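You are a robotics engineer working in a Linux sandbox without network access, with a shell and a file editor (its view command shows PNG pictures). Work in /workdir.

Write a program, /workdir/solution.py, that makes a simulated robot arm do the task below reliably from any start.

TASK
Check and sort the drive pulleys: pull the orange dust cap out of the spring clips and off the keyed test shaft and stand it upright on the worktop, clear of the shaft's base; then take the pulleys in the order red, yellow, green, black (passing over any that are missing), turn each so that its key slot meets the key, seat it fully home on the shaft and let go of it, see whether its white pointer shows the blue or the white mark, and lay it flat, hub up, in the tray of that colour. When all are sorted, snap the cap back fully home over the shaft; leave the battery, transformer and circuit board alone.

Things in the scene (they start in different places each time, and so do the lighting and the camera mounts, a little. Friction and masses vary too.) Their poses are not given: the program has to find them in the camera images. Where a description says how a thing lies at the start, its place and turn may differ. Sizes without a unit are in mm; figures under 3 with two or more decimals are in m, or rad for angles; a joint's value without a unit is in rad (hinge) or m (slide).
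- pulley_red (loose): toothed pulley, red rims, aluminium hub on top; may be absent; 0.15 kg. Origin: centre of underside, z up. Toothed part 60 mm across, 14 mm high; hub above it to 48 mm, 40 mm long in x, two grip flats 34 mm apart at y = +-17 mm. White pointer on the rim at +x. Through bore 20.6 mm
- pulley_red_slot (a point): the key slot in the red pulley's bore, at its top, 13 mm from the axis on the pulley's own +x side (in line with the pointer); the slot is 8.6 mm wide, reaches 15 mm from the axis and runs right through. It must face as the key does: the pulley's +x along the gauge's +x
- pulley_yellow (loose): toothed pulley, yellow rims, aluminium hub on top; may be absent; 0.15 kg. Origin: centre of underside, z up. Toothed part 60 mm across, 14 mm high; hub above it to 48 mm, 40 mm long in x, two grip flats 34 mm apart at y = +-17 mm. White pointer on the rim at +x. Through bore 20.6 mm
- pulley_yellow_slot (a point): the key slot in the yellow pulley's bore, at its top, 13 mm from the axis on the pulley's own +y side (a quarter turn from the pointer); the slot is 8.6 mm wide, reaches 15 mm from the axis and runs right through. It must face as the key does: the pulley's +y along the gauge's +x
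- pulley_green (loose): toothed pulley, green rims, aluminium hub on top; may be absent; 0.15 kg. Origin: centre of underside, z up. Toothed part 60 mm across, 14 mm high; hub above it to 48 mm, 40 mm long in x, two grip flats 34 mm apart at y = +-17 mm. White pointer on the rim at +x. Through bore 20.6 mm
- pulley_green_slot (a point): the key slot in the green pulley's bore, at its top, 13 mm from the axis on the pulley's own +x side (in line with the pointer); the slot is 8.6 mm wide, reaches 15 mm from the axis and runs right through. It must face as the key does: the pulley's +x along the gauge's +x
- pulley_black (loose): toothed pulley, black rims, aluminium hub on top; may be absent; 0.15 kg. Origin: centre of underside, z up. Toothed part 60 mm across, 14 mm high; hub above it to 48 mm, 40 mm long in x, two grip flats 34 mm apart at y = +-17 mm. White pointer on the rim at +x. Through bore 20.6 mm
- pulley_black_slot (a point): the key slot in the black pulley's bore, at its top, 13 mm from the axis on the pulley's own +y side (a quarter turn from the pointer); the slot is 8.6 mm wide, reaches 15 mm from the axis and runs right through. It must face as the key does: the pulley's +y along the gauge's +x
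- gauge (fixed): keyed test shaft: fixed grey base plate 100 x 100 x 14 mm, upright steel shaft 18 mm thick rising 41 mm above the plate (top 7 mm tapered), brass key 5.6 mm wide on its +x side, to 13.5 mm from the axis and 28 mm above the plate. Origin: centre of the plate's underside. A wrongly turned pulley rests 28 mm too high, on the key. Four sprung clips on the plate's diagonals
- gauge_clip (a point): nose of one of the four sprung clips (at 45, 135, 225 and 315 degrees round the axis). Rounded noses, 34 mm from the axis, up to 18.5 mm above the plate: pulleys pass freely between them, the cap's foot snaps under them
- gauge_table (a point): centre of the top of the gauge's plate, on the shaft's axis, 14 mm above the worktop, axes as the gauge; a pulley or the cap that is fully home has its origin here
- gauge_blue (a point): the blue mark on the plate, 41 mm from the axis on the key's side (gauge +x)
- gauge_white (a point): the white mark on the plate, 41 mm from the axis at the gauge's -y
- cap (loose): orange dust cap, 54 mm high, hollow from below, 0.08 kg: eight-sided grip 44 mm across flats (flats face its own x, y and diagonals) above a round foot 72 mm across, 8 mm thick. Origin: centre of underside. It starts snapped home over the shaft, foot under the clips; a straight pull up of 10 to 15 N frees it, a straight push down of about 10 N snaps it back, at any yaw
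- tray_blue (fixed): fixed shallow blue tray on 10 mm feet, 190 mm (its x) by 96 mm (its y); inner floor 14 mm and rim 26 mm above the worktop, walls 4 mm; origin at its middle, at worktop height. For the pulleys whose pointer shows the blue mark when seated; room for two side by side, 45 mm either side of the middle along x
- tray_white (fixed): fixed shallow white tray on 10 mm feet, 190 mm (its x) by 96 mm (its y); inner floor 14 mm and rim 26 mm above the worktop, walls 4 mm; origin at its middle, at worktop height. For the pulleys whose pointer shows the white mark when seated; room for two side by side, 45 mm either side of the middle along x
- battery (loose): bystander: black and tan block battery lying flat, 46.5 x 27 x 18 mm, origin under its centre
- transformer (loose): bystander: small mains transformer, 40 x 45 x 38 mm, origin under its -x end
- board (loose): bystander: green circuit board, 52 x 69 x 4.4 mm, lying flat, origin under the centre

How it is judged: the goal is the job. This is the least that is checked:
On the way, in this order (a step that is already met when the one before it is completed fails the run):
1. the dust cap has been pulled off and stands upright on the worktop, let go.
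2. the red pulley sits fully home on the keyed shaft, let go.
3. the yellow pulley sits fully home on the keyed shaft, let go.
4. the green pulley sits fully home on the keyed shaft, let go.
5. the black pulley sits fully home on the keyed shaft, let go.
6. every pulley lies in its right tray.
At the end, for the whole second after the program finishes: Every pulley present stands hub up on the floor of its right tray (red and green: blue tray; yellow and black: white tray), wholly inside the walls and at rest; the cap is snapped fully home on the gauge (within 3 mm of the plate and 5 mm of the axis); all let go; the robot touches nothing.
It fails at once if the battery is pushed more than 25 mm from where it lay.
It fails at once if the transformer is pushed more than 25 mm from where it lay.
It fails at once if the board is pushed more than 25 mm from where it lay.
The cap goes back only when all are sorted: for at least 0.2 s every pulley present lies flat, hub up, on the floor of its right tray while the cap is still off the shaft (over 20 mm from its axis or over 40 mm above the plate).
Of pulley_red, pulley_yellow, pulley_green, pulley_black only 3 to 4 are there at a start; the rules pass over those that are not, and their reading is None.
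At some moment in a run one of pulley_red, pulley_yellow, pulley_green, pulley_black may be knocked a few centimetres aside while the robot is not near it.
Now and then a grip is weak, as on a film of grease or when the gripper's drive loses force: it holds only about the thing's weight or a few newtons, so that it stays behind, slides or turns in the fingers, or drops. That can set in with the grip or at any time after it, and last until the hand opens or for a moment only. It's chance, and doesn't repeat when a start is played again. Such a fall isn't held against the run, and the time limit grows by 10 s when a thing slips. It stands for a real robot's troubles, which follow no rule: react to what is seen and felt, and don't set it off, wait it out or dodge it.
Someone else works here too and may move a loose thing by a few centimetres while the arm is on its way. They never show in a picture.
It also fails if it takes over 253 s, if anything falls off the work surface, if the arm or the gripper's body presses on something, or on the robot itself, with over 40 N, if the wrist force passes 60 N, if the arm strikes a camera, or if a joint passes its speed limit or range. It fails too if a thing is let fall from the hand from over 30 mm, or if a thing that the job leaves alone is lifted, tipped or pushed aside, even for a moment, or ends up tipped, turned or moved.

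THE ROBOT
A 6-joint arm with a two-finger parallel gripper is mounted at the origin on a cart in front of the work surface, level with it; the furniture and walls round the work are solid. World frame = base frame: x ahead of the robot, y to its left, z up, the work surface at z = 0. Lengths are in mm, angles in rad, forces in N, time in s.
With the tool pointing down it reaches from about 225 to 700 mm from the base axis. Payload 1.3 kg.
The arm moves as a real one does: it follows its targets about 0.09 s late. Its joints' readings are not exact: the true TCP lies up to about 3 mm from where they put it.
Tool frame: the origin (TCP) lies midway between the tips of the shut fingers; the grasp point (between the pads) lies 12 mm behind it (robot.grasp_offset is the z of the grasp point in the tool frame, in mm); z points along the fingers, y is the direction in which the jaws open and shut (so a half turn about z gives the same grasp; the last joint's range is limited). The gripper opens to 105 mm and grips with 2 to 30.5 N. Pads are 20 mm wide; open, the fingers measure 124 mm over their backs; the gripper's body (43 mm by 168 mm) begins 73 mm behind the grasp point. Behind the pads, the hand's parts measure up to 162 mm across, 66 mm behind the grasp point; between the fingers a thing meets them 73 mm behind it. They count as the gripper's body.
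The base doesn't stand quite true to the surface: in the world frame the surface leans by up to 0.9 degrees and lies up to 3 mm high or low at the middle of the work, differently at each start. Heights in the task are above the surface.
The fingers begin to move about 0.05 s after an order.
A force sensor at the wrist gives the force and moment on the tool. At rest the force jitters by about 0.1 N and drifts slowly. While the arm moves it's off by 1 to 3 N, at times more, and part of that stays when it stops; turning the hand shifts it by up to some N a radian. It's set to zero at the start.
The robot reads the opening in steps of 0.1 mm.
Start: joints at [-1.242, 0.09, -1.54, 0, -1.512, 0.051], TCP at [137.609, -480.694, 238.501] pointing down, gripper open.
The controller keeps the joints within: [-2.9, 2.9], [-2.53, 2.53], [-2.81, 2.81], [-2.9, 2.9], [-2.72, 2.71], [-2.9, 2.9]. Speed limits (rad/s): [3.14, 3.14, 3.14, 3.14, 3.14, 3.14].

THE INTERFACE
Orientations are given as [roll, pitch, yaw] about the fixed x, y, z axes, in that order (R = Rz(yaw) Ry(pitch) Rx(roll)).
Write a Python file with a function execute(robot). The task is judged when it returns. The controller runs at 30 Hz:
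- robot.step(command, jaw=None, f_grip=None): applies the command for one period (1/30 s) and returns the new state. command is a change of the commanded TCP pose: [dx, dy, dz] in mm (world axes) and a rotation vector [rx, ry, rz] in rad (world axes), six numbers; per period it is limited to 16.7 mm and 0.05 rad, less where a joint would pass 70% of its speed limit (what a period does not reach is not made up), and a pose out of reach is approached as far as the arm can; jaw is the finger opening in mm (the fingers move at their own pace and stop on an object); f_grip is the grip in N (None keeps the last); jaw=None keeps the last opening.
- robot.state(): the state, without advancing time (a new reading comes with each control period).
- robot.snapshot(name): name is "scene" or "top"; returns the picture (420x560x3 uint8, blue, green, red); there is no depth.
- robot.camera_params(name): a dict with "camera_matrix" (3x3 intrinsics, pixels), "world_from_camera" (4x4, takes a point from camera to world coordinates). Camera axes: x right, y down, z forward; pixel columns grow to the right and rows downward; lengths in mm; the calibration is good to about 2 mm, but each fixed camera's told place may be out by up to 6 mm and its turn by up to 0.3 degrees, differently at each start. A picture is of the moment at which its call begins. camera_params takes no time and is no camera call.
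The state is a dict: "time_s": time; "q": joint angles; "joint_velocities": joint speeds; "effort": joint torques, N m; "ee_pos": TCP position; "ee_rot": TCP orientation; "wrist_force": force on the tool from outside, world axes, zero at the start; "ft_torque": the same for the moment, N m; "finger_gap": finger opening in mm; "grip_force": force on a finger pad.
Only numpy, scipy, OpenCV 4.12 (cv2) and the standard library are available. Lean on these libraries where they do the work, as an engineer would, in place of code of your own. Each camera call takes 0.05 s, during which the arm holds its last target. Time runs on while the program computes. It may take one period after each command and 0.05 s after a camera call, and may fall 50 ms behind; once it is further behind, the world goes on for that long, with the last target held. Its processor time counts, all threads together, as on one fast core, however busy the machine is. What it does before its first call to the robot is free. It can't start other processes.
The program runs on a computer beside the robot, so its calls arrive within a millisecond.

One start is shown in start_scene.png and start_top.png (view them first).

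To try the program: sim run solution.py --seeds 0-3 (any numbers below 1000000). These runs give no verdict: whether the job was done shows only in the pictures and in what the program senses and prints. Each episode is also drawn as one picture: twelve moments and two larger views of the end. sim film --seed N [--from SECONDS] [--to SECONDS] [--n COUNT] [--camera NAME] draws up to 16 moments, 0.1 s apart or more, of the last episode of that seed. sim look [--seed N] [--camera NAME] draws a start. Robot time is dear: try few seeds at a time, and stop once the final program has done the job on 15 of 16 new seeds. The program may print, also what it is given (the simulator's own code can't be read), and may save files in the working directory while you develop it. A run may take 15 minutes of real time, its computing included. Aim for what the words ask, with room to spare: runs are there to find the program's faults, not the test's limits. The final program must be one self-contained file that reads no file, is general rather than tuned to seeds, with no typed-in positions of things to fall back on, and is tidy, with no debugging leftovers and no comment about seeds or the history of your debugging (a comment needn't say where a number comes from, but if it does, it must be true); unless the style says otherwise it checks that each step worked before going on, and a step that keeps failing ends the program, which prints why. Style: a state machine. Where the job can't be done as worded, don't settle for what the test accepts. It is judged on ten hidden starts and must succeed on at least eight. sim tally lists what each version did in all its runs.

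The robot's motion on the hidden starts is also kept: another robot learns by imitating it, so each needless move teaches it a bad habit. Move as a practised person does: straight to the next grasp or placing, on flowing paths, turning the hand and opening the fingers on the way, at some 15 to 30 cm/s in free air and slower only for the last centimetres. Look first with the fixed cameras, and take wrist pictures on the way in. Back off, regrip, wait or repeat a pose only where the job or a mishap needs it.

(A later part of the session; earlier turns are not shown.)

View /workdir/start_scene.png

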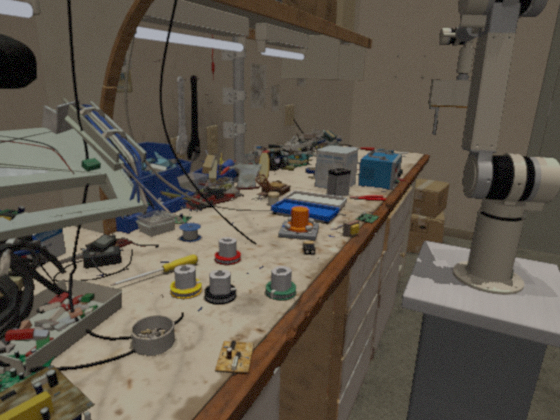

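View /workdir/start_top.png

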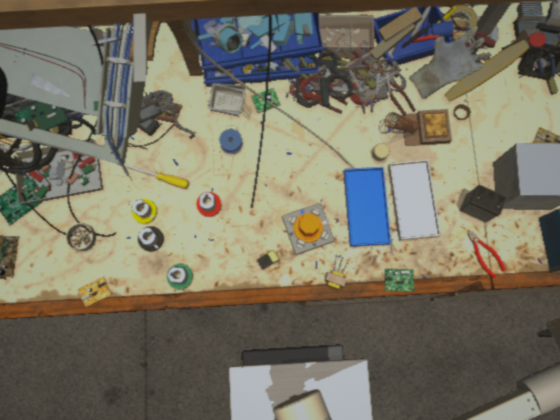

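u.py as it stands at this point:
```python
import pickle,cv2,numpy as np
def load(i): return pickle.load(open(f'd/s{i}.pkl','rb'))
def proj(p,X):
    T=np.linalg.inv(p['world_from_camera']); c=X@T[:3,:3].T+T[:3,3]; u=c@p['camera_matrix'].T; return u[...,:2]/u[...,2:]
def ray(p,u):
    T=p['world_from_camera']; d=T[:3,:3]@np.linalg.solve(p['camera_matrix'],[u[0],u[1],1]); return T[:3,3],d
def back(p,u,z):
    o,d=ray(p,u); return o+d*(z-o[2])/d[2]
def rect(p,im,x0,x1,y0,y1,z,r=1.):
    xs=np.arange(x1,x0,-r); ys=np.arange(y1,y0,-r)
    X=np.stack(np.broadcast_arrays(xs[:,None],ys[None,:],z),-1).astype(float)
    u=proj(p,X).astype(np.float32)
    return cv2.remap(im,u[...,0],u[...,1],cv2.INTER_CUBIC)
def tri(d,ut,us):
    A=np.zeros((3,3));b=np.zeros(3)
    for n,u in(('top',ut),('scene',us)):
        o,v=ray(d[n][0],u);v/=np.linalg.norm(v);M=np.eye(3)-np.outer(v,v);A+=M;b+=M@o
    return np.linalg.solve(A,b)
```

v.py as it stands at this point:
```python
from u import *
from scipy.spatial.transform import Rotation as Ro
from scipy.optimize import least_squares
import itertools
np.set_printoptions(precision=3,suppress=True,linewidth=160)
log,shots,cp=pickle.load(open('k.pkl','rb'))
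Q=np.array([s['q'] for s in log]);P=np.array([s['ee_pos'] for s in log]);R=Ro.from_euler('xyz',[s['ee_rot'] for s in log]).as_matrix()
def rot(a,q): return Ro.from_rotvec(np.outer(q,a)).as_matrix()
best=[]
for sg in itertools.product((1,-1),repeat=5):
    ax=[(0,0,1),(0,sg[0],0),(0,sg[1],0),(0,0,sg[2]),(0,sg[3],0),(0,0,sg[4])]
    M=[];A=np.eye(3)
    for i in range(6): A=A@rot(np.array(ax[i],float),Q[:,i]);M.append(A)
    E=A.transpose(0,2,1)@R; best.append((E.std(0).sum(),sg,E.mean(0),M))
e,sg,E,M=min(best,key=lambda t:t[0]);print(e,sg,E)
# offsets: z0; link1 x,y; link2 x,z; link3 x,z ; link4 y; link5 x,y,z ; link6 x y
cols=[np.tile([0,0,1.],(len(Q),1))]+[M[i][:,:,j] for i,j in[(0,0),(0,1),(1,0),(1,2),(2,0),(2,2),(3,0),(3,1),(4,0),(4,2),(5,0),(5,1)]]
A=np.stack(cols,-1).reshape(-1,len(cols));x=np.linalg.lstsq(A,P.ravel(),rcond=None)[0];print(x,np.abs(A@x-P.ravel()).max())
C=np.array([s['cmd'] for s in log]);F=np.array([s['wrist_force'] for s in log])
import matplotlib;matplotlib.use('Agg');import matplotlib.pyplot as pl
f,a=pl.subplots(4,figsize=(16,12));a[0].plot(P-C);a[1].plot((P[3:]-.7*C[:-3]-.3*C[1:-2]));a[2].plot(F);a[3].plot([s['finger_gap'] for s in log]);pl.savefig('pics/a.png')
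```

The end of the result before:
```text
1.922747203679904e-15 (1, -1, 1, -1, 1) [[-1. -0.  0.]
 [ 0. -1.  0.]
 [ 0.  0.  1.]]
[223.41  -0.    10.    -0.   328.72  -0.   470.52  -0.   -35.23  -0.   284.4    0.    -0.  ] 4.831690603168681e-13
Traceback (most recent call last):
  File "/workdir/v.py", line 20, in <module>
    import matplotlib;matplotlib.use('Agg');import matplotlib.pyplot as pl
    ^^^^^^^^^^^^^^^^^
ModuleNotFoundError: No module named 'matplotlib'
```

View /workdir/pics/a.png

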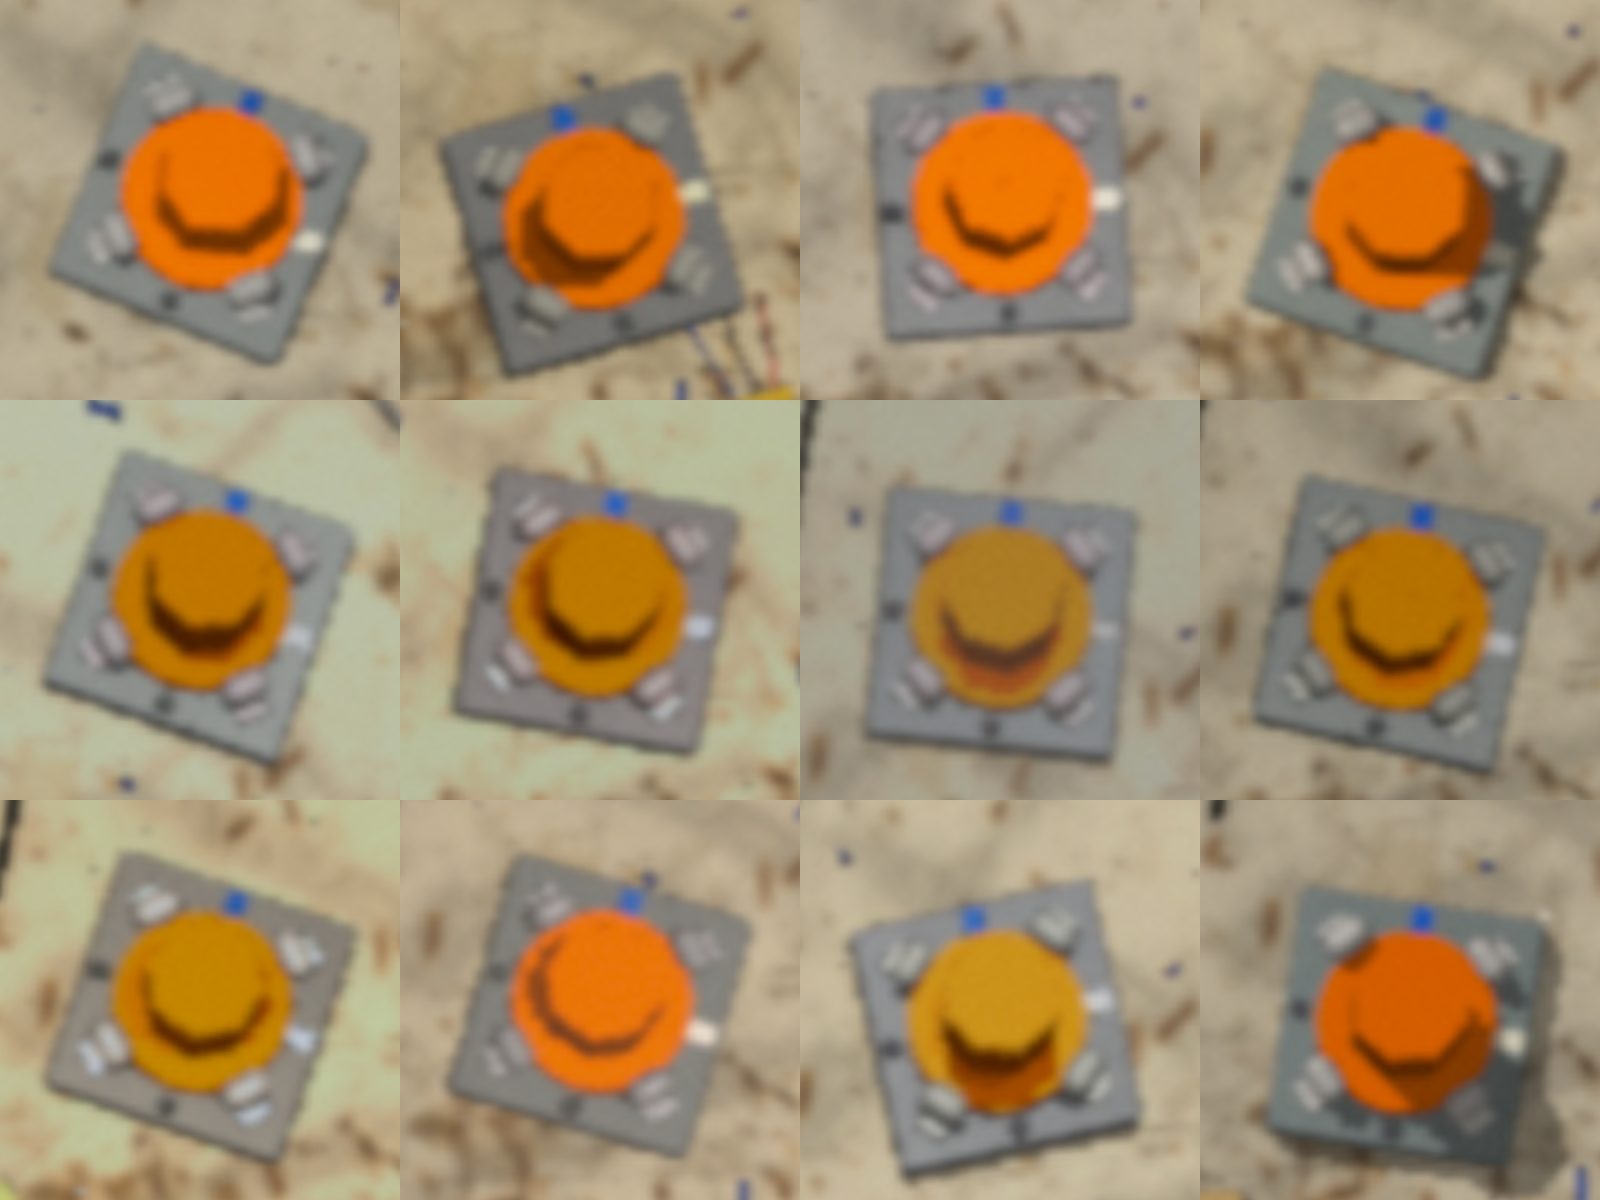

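```bash
cd /workdir; cat >> u.py <<'E'
from scipy.spatial.transform import Rotation as Ro
np.set_printoptions(precision=2,suppress=True,linewidth=170)
def plot(series,fn='pics/a.png',t=None,W=1600,H=260):
    out=[]
    for name,Y in series:
        Y=np.array(Y,float).reshape(len(Y),-1);im=np.full((H,W,3),255,np.uint8);lo,hi=Y.min(),Y.max()+1e-9
        T=np.arange(len(Y)) if t is None else np.array(t);X=50+(T-T[0])/(T[-1]-T[0])*(W-60)
        for v in np.linspace(lo,hi,6):
            y=int(H-15-(v-lo)/(hi-lo)*(H-30));cv2.line(im,(50,y),(W,y),(220,220,220));cv2.putText(im,'%.2f'%v,(0,y+4),0,.4,(0,0,0))
        for v in np.linspace(T[0],T[-1],16):
            x=int(50+(v-T[0])/(T[-1]-T[0])*(W-60));cv2.line(im,(x,0),(x,H),(230,230,230));cv2.putText(im,'%.1f'%v,(x,H-2),0,.4,(0,0,0))
        for j in range(Y.shape[1]):
            cv2.polylines(im,[np.c_[X,H-15-(Y[:,j]-lo)/(hi-lo)*(H-30)].astype(np.int32)],False,[(0,0,255),(0,160,0),(255,0,0),(0,0,0)][j%4])
        cv2.putText(im,name,(60,15),0,.5,(0,0,0));out.append(im)
    cv2.imwrite(fn,np.vstack(out))
E
cat > v.py <<'E'
from u import *
log,shots,cp=pickle.load(open('k.pkl','rb'))
P=np.array([s['ee_pos'] for s in log]);C=np.array([s['cmd'] for s in log]);F=np.array([s['wrist_force'] for s in log]);M=np.array([s['ft_torque'] for s in log])
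plot([('lag',P[3:]-.7*C[:-3]-.3*C[1:-2]),('lag2',P[2:]-C[:-2]),('F',F),('M',M),('gap',[s['finger_gap'] for s in log])])
o=[];f=[]
for s,sc,tp in shots:
    q=s['q'];R4=Ro.from_euler('ZYZ',[q[0],q[1]-q[2],q[3]]).as_matrix();Rt=Ro.from_euler('xyz',s['ee_rot']).as_matrix();w=s['ee_pos']-284.4*Rt[:,2]
    a=R4[:,1];v=cp['top']['world_from_camera'][:3,3]-w;b=np.cross(a,v);b/=np.linalg.norm(b)
    g=np.arange(-80,80,.5);X=w+g[:,None,None]*-b-(g[None,:,None]+35)*a+70*a;u=proj(cp['top'],X).astype(np.float32)
    im=cv2.remap(tp,u[...,0],u[...,1],cv2.INTER_CUBIC);cv2.drawMarker(im,(230,160),(0,0,255));o.append(im)
    pts=np.array([[x,sy*(s['finger_gap']/2+y),z] for x in(-10,10) for sy in(-1,1) for y in (0,9.5) for z in(0,-40)])@Rt.T+s['ee_pos']
    c=proj(cp['scene'],s['ee_pos']-20*Rt[:,2]);im=cv2.resize(cv2.getRectSubPix(sc,(64,64),tuple(c)),None,fx=5,fy=5,interpolation=cv2.INTER_CUBIC)
    for u in proj(cp['scene'],pts): cv2.circle(im,tuple(((u-c)*5+159.5).astype(int)),1,(0,0,255),-1)
    f.append(im)
cv2.imwrite('pics/b.png',np.vstack([np.hstack(o[:5]),np.hstack(o[5:]),np.hstack(f[:5]),np.hstack(f[5:])]))
E
python3 v.py
```

View /workdir/pics/a.png

View /workdir/pics/b.png

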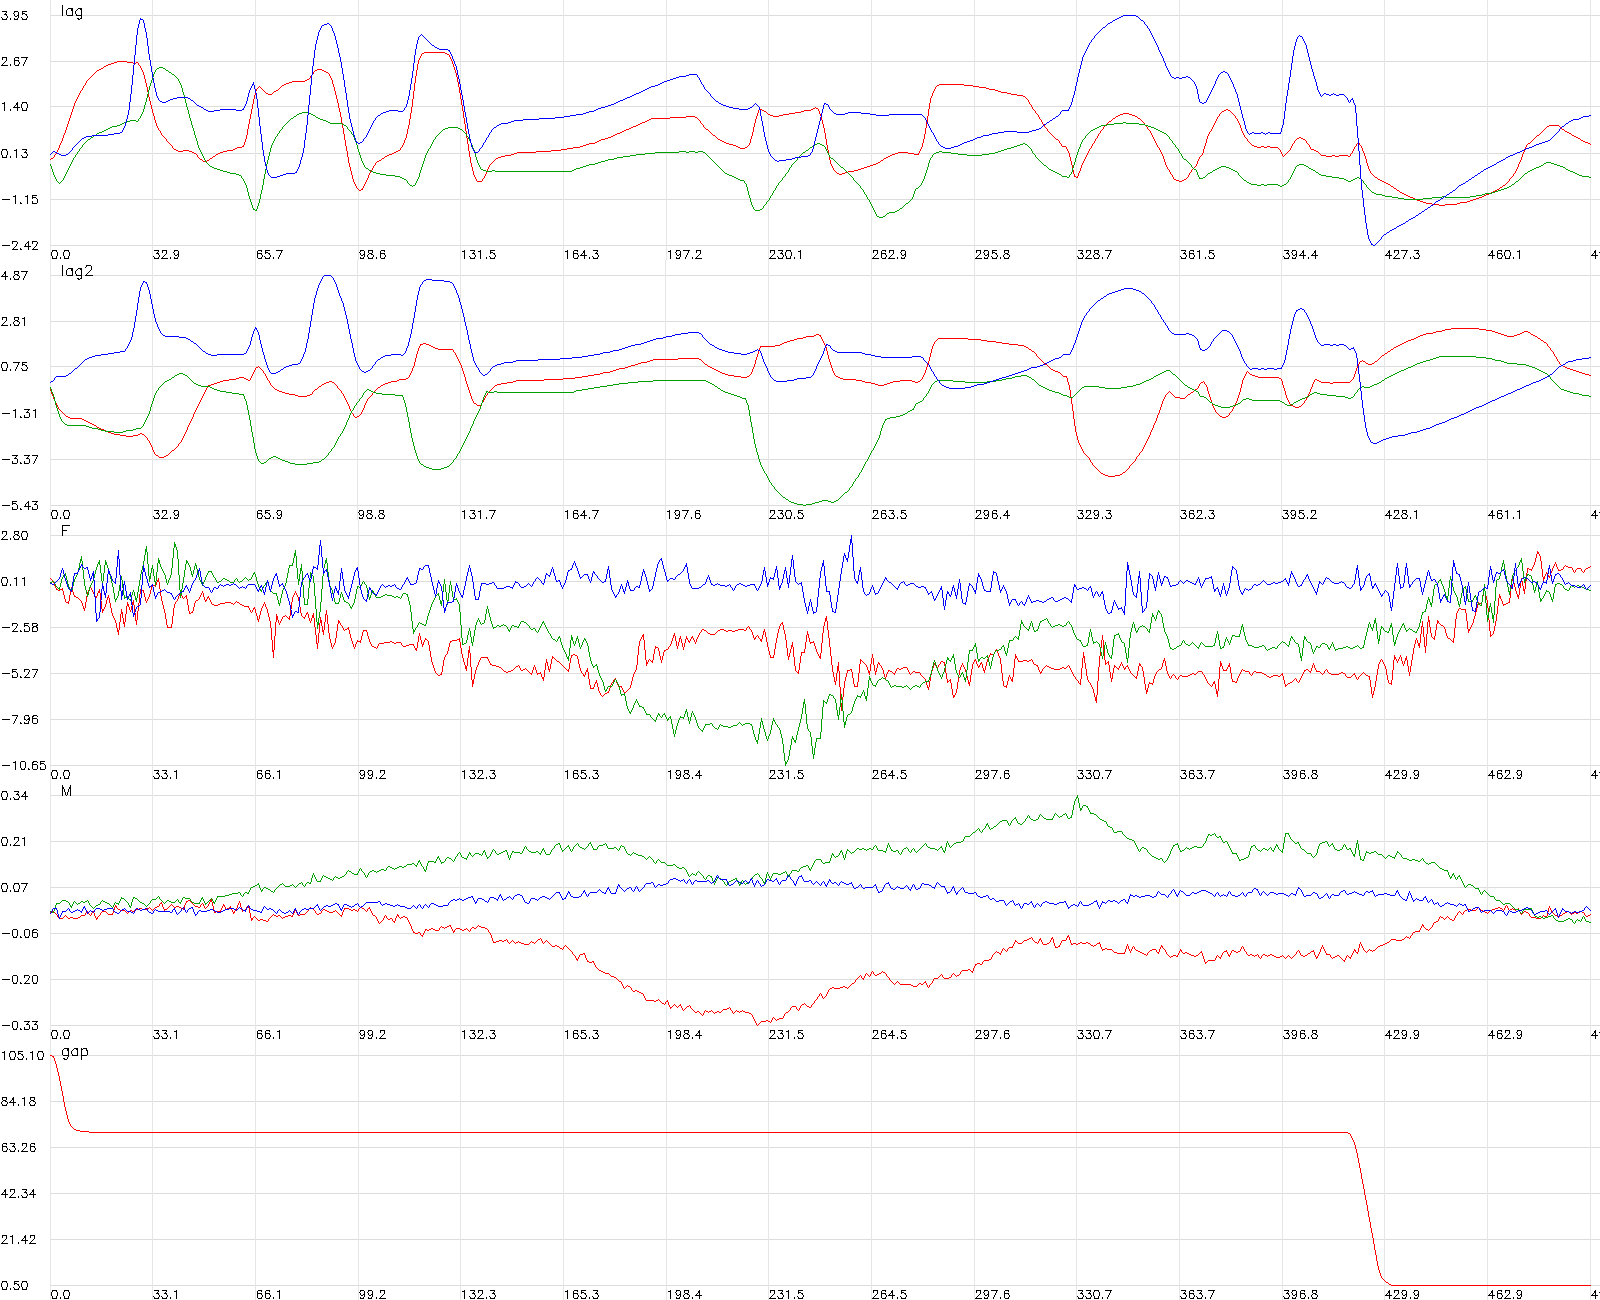

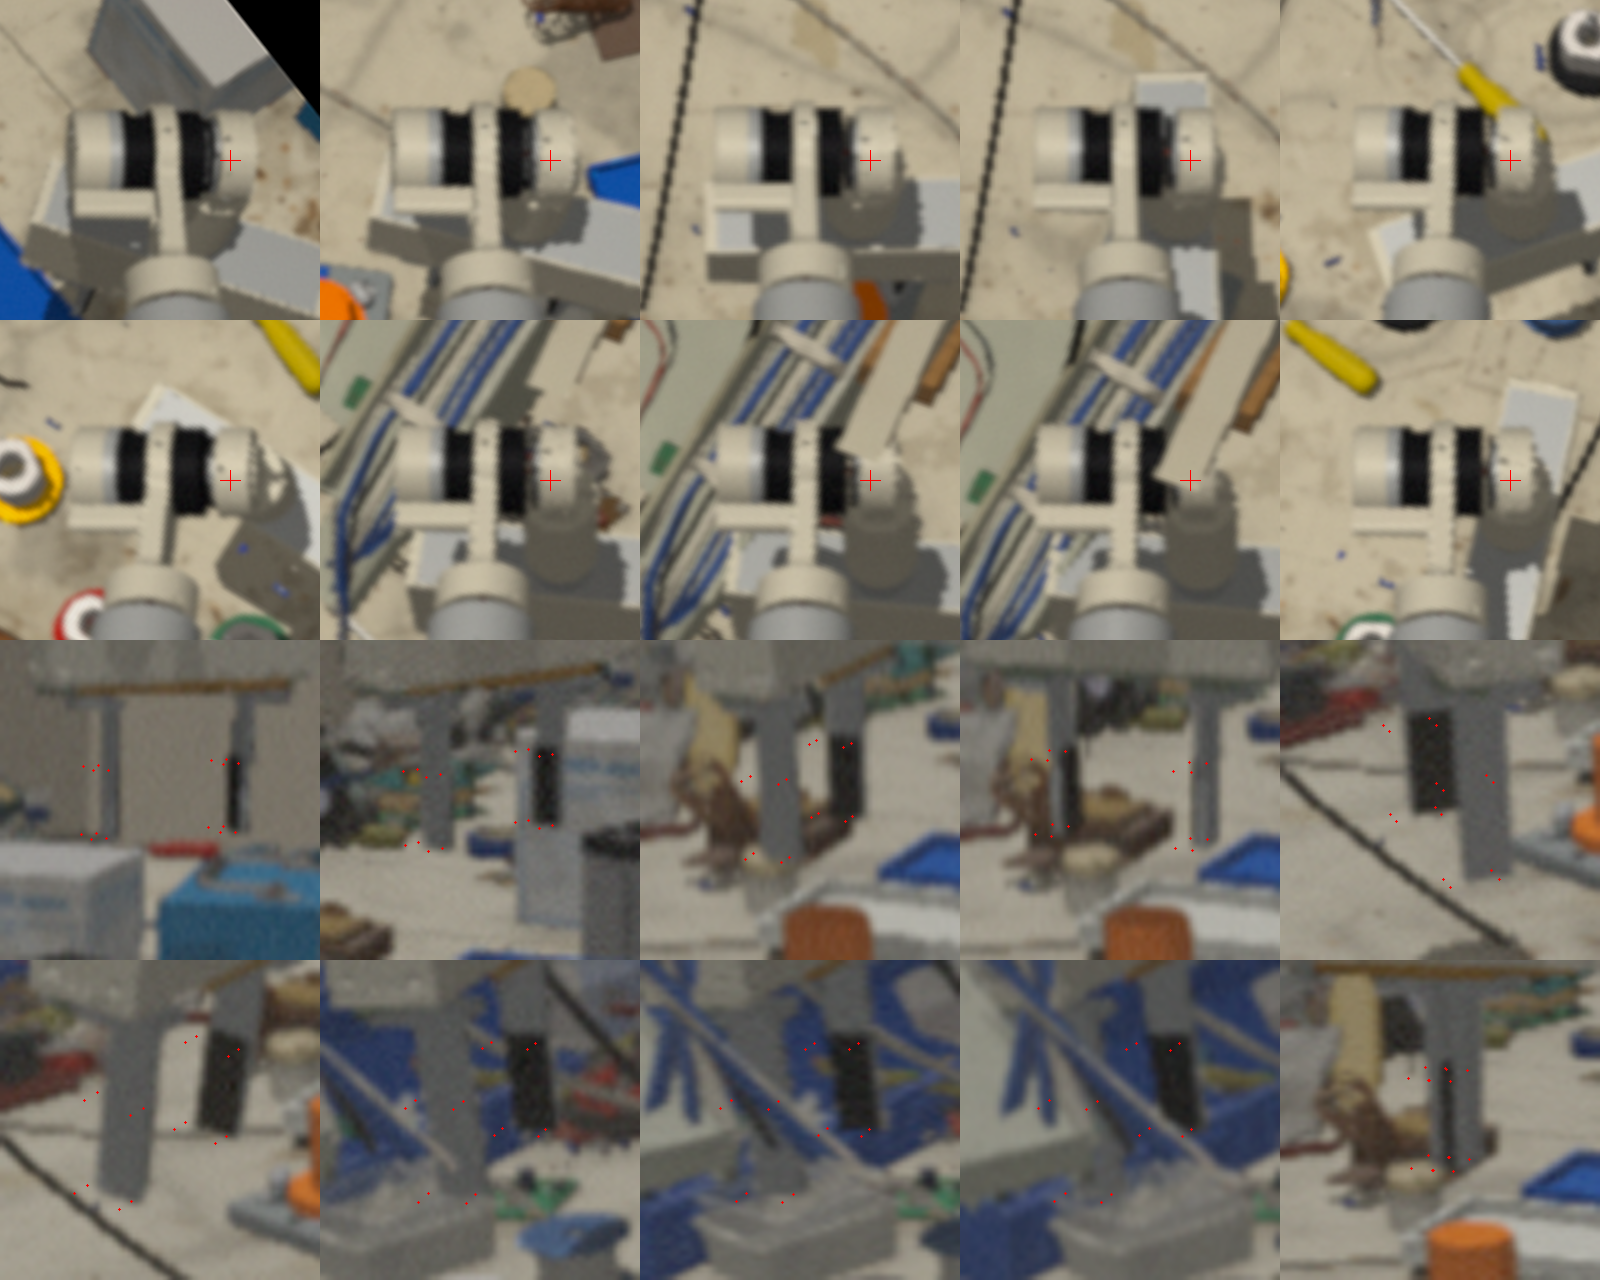

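```bash
cd /workdir; cat > p1.py <<'E'
"""Check and sort the drive pulleys.

A state machine (Job) drives the arm (Arm) from what the two fixed cameras show (Eyes).
Things are located by drawing small solid models into the pictures and moving them until they
match. The cameras are registered to the arm, during the run, from pictures of its wrist and
fingers. Lengths are in mm, angles in rad, forces in N.
"""
import time
from collections import deque
from dataclasses import dataclass

import cv2
import numpy as np
from scipy.optimize import least_squares
from scipy.spatial.transform import Rotation

cv2.setNumThreads(1)

# ---------------------------------------------------------------- the task's things

COLOURS = ("red", "yellow", "green", "black")
SLOT_ANGLE = {"red": 0.0, "yellow": np.pi / 2, "green": 0.0, "black": np.pi / 2}
MARK_ANGLE = {"blue": 0.0, "white": -np.pi / 2}
PLATE_TOP = 14.0
SHAFT_HEIGHT = 41.0
KEY_HEIGHT = 28.0
TRAY_FLOOR = 14.0
TRAY_PITCH = 45.0

# ---------------------------------------------------------------- the arm's geometry

SHOULDER_HEIGHT = 223.41
UPPER_ARM = 328.72
SHOULDER_OFFSET = 10.0
WRIST_OFFSET = 35.23
WRIST_TO_TCP = 284.4

X, Y, Z = np.eye(3)


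def wrap(angle, period=2 * np.pi):
    return (angle + period / 2) % period - period / 2


def heading(angle):
    return np.array([np.cos(angle), np.sin(angle), 0.0])


def turn(rotvec):
    return cv2.Rodrigues(np.asarray(rotvec, float))[0]


def yaw_of(rot):
    return np.arctan2(rot[1, 0] - rot[0, 1], rot[0, 0] + rot[1, 1])


def limit(vector, size):
    length = np.linalg.norm(vector)
    return vector if length <= size else vector * (size / length)


def hand_frame(state):
    """The hand's axes turned z-up: x across the pads, y along the jaws, z out of the wrist."""
    return Rotation.from_euler("xyz", state["ee_rot"]).as_matrix() * [1, -1, -1]


def wrist_frame(state):
    """Where the forearm's axis meets the wrist's hinge, and axes with z along that hinge."""
    q = state["q"]
    forearm = Rotation.from_euler("ZYZ", [q[0], q[1] - q[2], q[3]]).as_matrix()
    centre = state["ee_pos"] + WRIST_TO_TCP * hand_frame(state)[:, 2]
    return centre + WRIST_OFFSET * forearm[:, 1], forearm[:, [2, 0, 1]]


# ---------------------------------------------------------------- solid models

def circle(radius, count=20, phase=0.0):
    angles = phase + np.arange(count) * 2 * np.pi / count
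    return radius * np.c_[np.cos(angles), np.sin(angles)]


def rectangle(x0, x1, y0, y1):
    return np.array([[x0, y0], [x1, y0], [x1, y1], [x0, y1]], float)


def at_height(outline, z):
    return np.c_[outline, np.full(len(outline), float(z))]


class Model:
    """Convex patches in painting order. Patches of one paint share an unknown colour."""

    def __init__(self):
        self.points = np.zeros((0, 3))
        self.patches = []
        self.paints = ["background"]

    def add(self, paint, points, solid=False):
        if paint not in self.paints:
            self.paints.append(paint)
        start = len(self.points)
        self.points = np.vstack([self.points, points])
        self.patches.append((slice(start, len(self.points)), self.paints.index(paint), solid))

    def face(self, paint, outline, z):
        self.add(paint, at_height(outline, z))

    def solid(self, paint, outline, z0, z1):
        self.add(paint, np.vstack([at_height(outline, z0), at_height(outline, z1)]), True)

    def walls(self, paint, outline, z0, z1, shades):
        """The sides of a prism, in so many separately lit groups."""
        for a, b in zip(outline, np.roll(outline, -1, 0)):
            facing = np.arctan2(a[0] - b[0], b[1] - a[1])
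            group = int(round(facing / (2 * np.pi) * shades)) % shades
            self.add(f"{paint} {group}", [[*a, z0], [*b, z0], [*b, z1], [*a, z1]])


def pulley_model(slot_angle):
    model = Model()
    model.solid("rim side", circle(30), 0, 3)
    model.solid("teeth", circle(28.5), 3, 11)
    model.solid("rim side", circle(30), 11, 14)
    model.face("rim", circle(30), 14)
    model.face("top", rectangle(19, 30, -2, 2), 14.3)
    arc = np.linspace(-1, 1, 7) * np.arcsin(17 / 20)
    hub = 20 * np.c_[np.cos(arc), np.sin(arc)]
    hub = np.vstack([hub, -hub])
    model.walls("hub", hub, 14, 48, 4)
    model.face("top", hub, 48)
    model.face("bore", circle(10.3, 14), 48)
    model.face("bore", rectangle(0, 15, -4.3, 4.3) @ turn(slot_angle * Z)[:2, :2].T, 48)
    return model


def cap_model(model=None, z=0.0):
    model = model or Model()
    grip = circle(22 / np.cos(np.pi / 8), 8, np.pi / 8)
    model.solid("foot side", circle(36, 24), z, z + 8)
    model.face("top", circle(36, 24), z + 8)
    model.walls("grip", grip, z + 8, z + 54, 8)
    model.face("top", grip, z + 54)
    return model


def gauge_model():
    """The gauge with the cap on it, the cap's grip drawn round because its turn is its own."""
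    model = Model()
    plate = rectangle(-50, 50, -50, 50)
    model.walls("plate", plate, 0, PLATE_TOP, 4)
    model.face("plate", plate, PLATE_TOP)
    model.face("blue", rectangle(37, 45, -3.5, 3.5), PLATE_TOP)
    model.face("white", rectangle(-3, 3, -46, -36), PLATE_TOP)
    model.solid("foot side", circle(36, 24), PLATE_TOP, PLATE_TOP + 8)
    model.face("top", circle(36, 24), PLATE_TOP + 8)
    for k in range(4):
        clip = rectangle(35, 48, -7, 7) @ turn((k + 0.5) * np.pi / 2 * Z)[:2, :2].T
        model.solid(f"clip {k}", clip, PLATE_TOP, PLATE_TOP + 17)
    model.walls("grip", circle(23, 16, np.pi / 16), PLATE_TOP + 8, PLATE_TOP + 54, 4)
    model.face("top", circle(23, 16), PLATE_TOP + 54)
    return model


def tray_model():
    model = Model()
    outside = rectangle(-95, 95, -48, 48)
    model.walls("wall", outside, 10, 26, 4)
    model.face("floor", outside, 26)
    inside = rectangle(-91, 91, -44, 44)
    model.walls("lining", inside[::-1], TRAY_FLOOR, 26, 4)
    return model


def wrist_model():
    """The wrist's motor: a pale can and two black rings, either side of the forearm's blade."""
    model = Model()
    for paint, radius, z0, z1 in (("ring", 21.5, -19, -6), ("blade", 23, -6, 6),
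                                  ("ring", 20.5, 6, 20.5), ("can", 20.5, 20.5, 44)):
        outline = circle(radius, 24)
        for a, b in zip(outline, np.roll(outline, -1, 0)):
            model.add(paint, [[*a, z0], [*b, z0], [*b, z1], [*a, z1]])
    return model


def finger_model(gap, far_side):
    """Both fingers in the hand's frame; the pad of the one on far_side faces the camera."""
    model = Model()
    for side in (far_side, -far_side):
        inner, outer = sorted((side * gap / 2, side * (gap / 2 + 3)))
        back0, back1 = sorted((side * (gap / 2 + 3), side * (gap / 2 + 9.5)))
        pad = ("pad", rectangle(-10, 10, inner, outer), 0, 43)
        back = (f"finger {side}", rectangle(-10, 10, back0, back1), 0, 66)
        for part in (back, pad) if side == far_side else (pad, back):
            model.solid(*part)
    return model


PULLEY = {colour: pulley_model(SLOT_ANGLE[colour]) for colour in COLOURS}
CAP, GAUGE, TRAY, WRIST = cap_model(), gauge_model(), tray_model(), wrist_model()


# ---------------------------------------------------------------- cameras and model fitting

class Camera:
    def __init__(self, matrix, rot, place):
        self.matrix, self.rot, self.place = matrix, rot, place

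    def nudged(self, change):
        return Camera(self.matrix, turn(change[3:]) @ self.rot, self.place + change[:3])

    def project(self, points):
        image = (points - self.place) @ (self.rot @ self.matrix.T)
        return image[..., :2] / image[..., 2:]

    def ray(self, pixels):
        flat = (pixels - self.matrix[:2, 2]) / np.diag(self.matrix)[:2]
        return flat @ self.rot[:, :2].T + self.rot[:, 2]

    def at_height(self, pixels, z):
        ray = self.ray(pixels)
        return self.place + ray * ((z - self.place[2]) / ray[..., 2])[..., None]


@dataclass
class Match:
    pixel: np.ndarray   # where the model's origin lies in the picture
    rot: np.ndarray
    misfit: float       # share of the contrast in and round the model that it leaves unexplained
    colours: dict


class Matcher:
    """Fits one model to a window of one picture, solving for the paints' colours as it goes."""
    FINE = 4
    BLUR = 0.75

    def __init__(self, camera, picture, model, origin, rot, hidden=(), backdrop=None):
        self.camera, self.model, self.origin, self.rot = camera, model, origin, rot
        self.shift = np.zeros(2)
        outline = camera.project(origin + model.points @ rot.T)
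        size = picture.shape[1::-1]
        self.corner = np.clip(np.floor(outline.min(0)) - 7, 0, np.subtract(size, 8)).astype(int)
        x0, y0 = self.corner
        x1, y1 = np.clip(np.ceil(outline.max(0)) + 8, self.corner + 8, size).astype(int)
        self.window = picture[y0:y1, x0:x1].astype(np.float32)
        self.backdrop = None if backdrop is None else backdrop[y0:y1, x0:x1].astype(np.float32)
        self.shape = self.window.shape[:2]
        rows, columns = (np.arange(n * self.FINE) // self.FINE for n in self.shape)
        self.bins = (rows[:, None] * self.shape[1] + columns) * len(model.paints)
        visible = np.ones(self.shape, np.uint8)
        for points in hidden:
            hull = cv2.convexHull(np.round(camera.project(points) - self.corner).astype(np.int32))
            cv2.fillConvexPoly(visible, hull, 0)
        self.visible = cv2.erode(visible, np.ones((3, 3), np.uint8))

    def draw(self, rot):
        """The share of every pixel that each paint covers."""
        pixels = self.camera.project(self.origin + self.model.points @ rot.T)
        pixels = (pixels + self.shift - self.corner + 0.5) * self.FINE - 0.5
        pixels = np.round(pixels * 16).astype(np.int32)
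        canvas = np.zeros(self.bins.shape, np.uint8)
        for span, paint, solid in self.model.patches:
            if solid:
                cv2.fillConvexPoly(canvas, cv2.convexHull(pixels[span]), paint, shift=4)
            elif cv2.contourArea(pixels[span], True) < 0:
                cv2.fillConvexPoly(canvas, pixels[span], paint, shift=4)
        count = len(self.model.paints)
        cover = np.bincount((self.bins + canvas).ravel(), minlength=self.visible.size * count)
        cover = cover.reshape(*self.shape, count).astype(np.float32) / self.FINE ** 2
        return cv2.GaussianBlur(cover, (5, 5), self.BLUR)

    def set_background(self, cover):
        near = cv2.dilate((cover[..., 0] < 0.8).astype(np.uint8), np.ones((3, 3), np.uint8))
        self.used = (near & self.visible).astype(bool)
        self.background = self.backdrop
        if self.backdrop is None:
            outside = (1.0 - near).astype(np.float32)[..., None] * self.visible[..., None] + 1e-6
            spread = cv2.GaussianBlur(np.dstack([self.window * outside, outside]), (0, 0), 2.0)
            self.background = spread[..., :3] / spread[..., 3:]

    def paint(self, cover):
        """Best colours for a drawing, with the errors left and each pixel's robust weight."""
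        cover = cover[self.used]
        wanted = self.window[self.used] - cover[:, :1] * self.background[self.used]
        shares, weight = cover[:, 1:], np.ones((len(cover), 1), np.float32)
        for _ in range(2):
            normal = shares.T @ (shares * weight) + 0.02 * np.eye(shares.shape[1])
            colours = np.linalg.solve(normal, shares.T @ (wanted * weight) + 0.02 * 80)
            error = wanted - shares @ colours
            weight = 1 / (1 + (error ** 2).mean(1, keepdims=True) / 18 ** 2)
        return colours, error, weight

    def cost(self, rot):
        error = self.paint(self.draw(rot))[1]
        return np.log1p((error ** 2).mean(1) / 18 ** 2).sum()

    def refine(self, axes=(), rounds=6):
        """Gauss-Newton on the model's place in the picture and its turn about the given axes."""
        for _ in range(rounds):
            cover = self.draw(self.rot)
            self.set_background(cover)
            if self.used.sum() < 30:
                return Match(self.camera.project(self.origin), self.rot, 1.0, {})
            colours, error, weight = self.paint(cover)
            slopes = [-np.gradient(cover, axis=1), -np.gradient(cover, axis=0)]
            slopes += [(self.draw(turn(0.05 * a) @ self.rot) - self.draw(turn(-0.05 * a) @ self.rot))
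                       / 0.1 for a in axes]
            root = np.sqrt(weight)
            jacobian = np.stack([((s[self.used][:, 1:] @ colours + s[self.used][:, :1]
                                   * self.background[self.used]) * root).ravel() for s in slopes], 1)
            damping = np.diag([50.0, 50.0] + [2e4] * len(axes))
            step = np.linalg.solve(jacobian.T @ jacobian + damping, jacobian.T @ (error * root).ravel())
            self.shift = self.shift + limit(step[:2], 1.5)
            for amount, axis in zip(step[2:], axes):
                self.rot = turn(np.clip(amount, -0.15, 0.15) * axis) @ self.rot
            if np.abs(step[:2]).max() < 0.04 and np.abs(step[2:]).max(initial=0) < 0.005:
                break
        seen = self.window[self.used]
        misfit = (error ** 2).sum() / (((seen - seen.mean(0)) ** 2).sum() + 1)
        return Match(self.camera.project(self.origin) + self.shift, self.rot, misfit,
                     dict(zip(self.model.paints[1:], colours)))

    def search(self, reach):
        """Jump to the shift, within so many pixels, at which the model fits best."""
        cover, best = self.draw(self.rot), (np.inf, self.shift)
        for dx in range(-reach, reach + 1):
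            for dy in range(-reach, reach + 1):
                moved = np.roll(cover, (dy, dx), (0, 1))
                self.set_background(moved)
                seen = self.window[self.used]
                if len(seen) > 30:
                    misfit = (self.paint(moved)[1] ** 2).sum() / (((seen - seen.mean(0)) ** 2).sum() + 1)
                    best = min(best, (misfit, self.shift + (dx, dy)), key=lambda b: b[0])
        self.shift = best[1]


# ---------------------------------------------------------------- finding things from above

class Plan:
    """The top picture redrawn as a map of the arm's reach, white-balanced on the worktop."""
    CELL = 2.5
    XS = np.arange(230, 780, CELL)
    YS = np.arange(-620, 620, CELL)
    GRID = np.stack(np.meshgrid(XS, YS, indexing="ij"), -1)
    RADIUS = np.linalg.norm(GRID, axis=-1)
    WORKTOP = np.array([135.0, 162.0, 178.0], np.float32)

    def __init__(self, camera, picture):
        self.camera, self.picture, self.layers, self.gain = camera, picture, {}, 1.0
        middle = self.layer(0)[(self.RADIUS > 380) & (self.RADIUS < 650)][::7]
        pale = middle[middle.sum(1) > np.median(middle.sum(1))]
        self.gain = self.WORKTOP / np.median(pale, 0)
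        self.layers = {}

    def layer(self, z):
        if z not in self.layers:
            cells = np.float32([[0, 0], [400, 0], [400, 200], [0, 200]])
            points = np.c_[self.XS[0] + self.CELL * cells[:, 1], self.YS[0] + self.CELL * cells[:, 0]]
            pixels = self.camera.project(at_height(points, z)).astype(np.float32)
            flat = cv2.warpPerspective(self.picture, cv2.getPerspectiveTransform(pixels, cells),
                                       self.RADIUS.shape[::-1])
            self.layers[z] = flat.astype(np.float32) * self.gain
        return self.layers[z]

    def mean(self, values, inner, outer):
        """Mean of a map over a ring about every cell."""
        n = int(outer / self.CELL) + 1
        distance = np.hypot(*np.mgrid[-n:n + 1, -n:n + 1]) * self.CELL
        ring = ((distance >= inner) & (distance <= outer)).astype(np.float32)
        return cv2.filter2D(values.astype(np.float32), -1, ring / ring.sum())

    def peaks(self, score, count, floor):
        score, found = np.where(self.RADIUS < 770, score, 0).astype(np.float32), []
        while len(found) < count:
            _, value, _, (column, row) = cv2.minMaxLoc(score)
            if value < floor:
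                break
            found.append(self.GRID[row, column])
            cv2.circle(score, (column, row), int(30 / self.CELL), 0, -1)
        return found

    def cap_places(self, z):
        orange = is_colour(self.layer(z + 8), "orange")
        return self.peaks(self.mean(orange, 0, 34) - self.mean(orange, 42, 50), 2, 0.5)

    def pulley_places(self, colour, z):
        rim = is_colour(self.layer(z + 14), colour)
        top = self.layer(z + 48)
        metal = top.min(2) - 0.5 * np.ptp(top, axis=2)
        hub = (self.mean(metal, 12, 16.5) - self.mean(metal, 0, 7)) / 60
        score = (self.mean(rim, 22, 28) - 0.7 * self.mean(rim, 35, 42)).clip(0) * hub.clip(0)
        return self.peaks(score, 3, 0.08)

    def tray_place(self, colour):
        """Centre and turn of the evenly coloured, sharply edged rectangle that is this tray."""
        layer = self.layer(26)
        edges = np.hypot(*(cv2.Sobel(layer, -1, *order).max(2) - 0 for order in ((1, 0), (0, 1))))
        edges = np.sqrt(sum(cv2.Sobel(layer, -1, *order) ** 2 for order in ((1, 0), (0, 1))).sum(2))
        inside = is_colour(layer, colour) * (1 - (edges / 60).clip(0, 1))
        inside, edges = (cv2.resize(m.astype(np.float32), None, fx=0.5, fy=0.5, interpolation=cv2.INTER_AREA)
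                         for m in (inside, (edges / 120).clip(0, 1)))
        best = (-1.0,)
        for angle in np.arange(0, np.pi, np.pi / 30):
            along, across = np.abs(np.tensordot(turn(-angle * Z)[:2, :2], np.mgrid[-23:24, -23:24], 1)) \
                * 2 * self.CELL
            depth = np.minimum(95 - along, 48 - across)
            floor, rim = ((m / m.sum()).astype(np.float32) for m in (depth > 9, np.abs(depth - 1) < 4))
            score = cv2.filter2D(inside, -1, floor) * cv2.filter2D(edges, -1, rim)
            _, value, _, (column, row) = cv2.minMaxLoc(score)
            if value > best[0]:
                best = (value, self.GRID[2 * row, 2 * column] + self.CELL / 2, angle)
        return best


def is_colour(bgr, colour):
    blue, green, red = np.moveaxis(bgr, -1, 0)
    if colour == "red":
        return (red > 1.8 * green) & (red > 1.8 * blue) & (green - blue < 0.2 * red) & (red > 50)
    if colour == "yellow":
        return (blue < 0.5 * green) & (green > 0.6 * red) & (red > 90)
    if colour == "orange":
        return (blue < 0.35 * red) & (green > 0.3 * red) & (green < 0.85 * red) & (red > 55)
    if colour == "green":
        return (green > 1.25 * red) & (green > 1.05 * blue) & (green > 35)
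    if colour == "blue":
        return (blue > 1.6 * red) & (blue > 1.2 * green)
    if colour == "white":
        return (blue > 125) & (blue > 0.76 * red) & (red > 0.8 * blue)
    return (bgr.max(-1) < 80) & (np.ptp(bgr, axis=-1) < 25)
E
cat > t1.py <<'E'
from u import *
import p1,time,sys
from p1 import *
def cam(p): return Camera(p['camera_matrix'],p['world_from_camera'][:3,:3],p['world_from_camera'][:3,3])
def show(m):
    c=m.draw(m.rot);m.set_background(c);col=m.paint(c)[0];pr=c[...,1:]@col+c[...,:1]*m.background
    return np.vstack([cv2.resize(np.clip(a,0,255).astype(np.uint8),(132,132),interpolation=cv2.INTER_CUBIC) for a in(m.window,pr)])
if __name__=='__main__':
  rows=[]
  for i in range(12):
    d=load(i);T,S=cam(d['top'][0]),cam(d['scene'][0]);it,isc=d['top'][1][0],d['scene'][1][0];row=[]
    t0=time.process_time();pl=Plan(T,it);c=pl.cap_places(14);t1=time.process_time()
    print(i,'cap',c,'%.3f'%(t1-t0))
    m=Matcher(T,it,GAUGE,np.r_[c[0],0],np.eye(3));m.set_background(m.draw(m.rot))
    m.rot=min((turn(a*Z) for a in np.arange(0,1.57,.2)),key=m.cost);m.refine([Z]);m.rot=min((turn(a*np.pi/2*Z)@m.rot for a in range(4)),key=m.cost);g=m.refine([Z]);row.append(show(m))
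    G=T.at_height(g.pixel,0.);m=Matcher(S,isc,GAUGE,G,g.rot);gs=m.refine([Z],12);row.append(show(m))
    print('  gauge',G,np.degrees([yaw_of(g.rot),yaw_of(gs.rot)]),'%.2f %.2f'%(g.misfit,gs.misfit),m.shift,'%.3f'%(time.process_time()-t1))
    for col in COLOURS:
        t1=time.process_time();ok=False
        for p in pl.pulley_places(col,0):
            m=Matcher(T,it,PULLEY[col],np.r_[p,0],np.eye(3));m.refine(rounds=3);cs=np.array([m.cost(turn(a*np.pi/12*Z)) for a in range(24)]);k=cs.argmin();m.rot=turn(k*np.pi/12*Z);g=m.refine([Z])
            G=T.at_height(g.pixel,0.);m2=Matcher(S,isc,PULLEY[col],G,g.rot);gs=m2.refine([Z],12)
            print('  ',col,G,np.degrees([yaw_of(g.rot),yaw_of(gs.rot)]),'mis %.2f %.2f'%(g.misfit,gs.misfit),m2.shift,'flip %.0f %.0f'%(np.roll(cs,-k)[5:-4].min()-cs[k],m2.cost(turn(np.pi*Z)@m2.rot)-m2.cost(m2.rot)),(g.colours['rim']*pl.gain).round(),'%.3f'%(time.process_time()-t1))
            if not ok: row+=[show(m),show(m2)];ok=True
        if not ok: row+=[np.zeros((264,132,3),np.uint8)]*2
    for col in('blue','white'):
        t1=time.process_time();v,p,a=pl.tray_place(col);m=Matcher(T,it,TRAY,np.r_[p,0],turn(a*Z));g=m.refine([Z]);row.append(show(m));print('  ',col,'%.2f'%v,p,T.at_height(g.pixel,0.),np.degrees([a,yaw_of(g.rot)]),'%.2f %.3f'%(g.misfit,time.process_time()-t1))
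    rows.append(np.hstack(row))
  cv2.imwrite('pics/a.png',np.vstack(rows[:6]));cv2.imwrite('pics/b.png',np.vstack(rows[6:]))
E
OPENBLAS_NUM_THREADS=1 python3 t1.py
```

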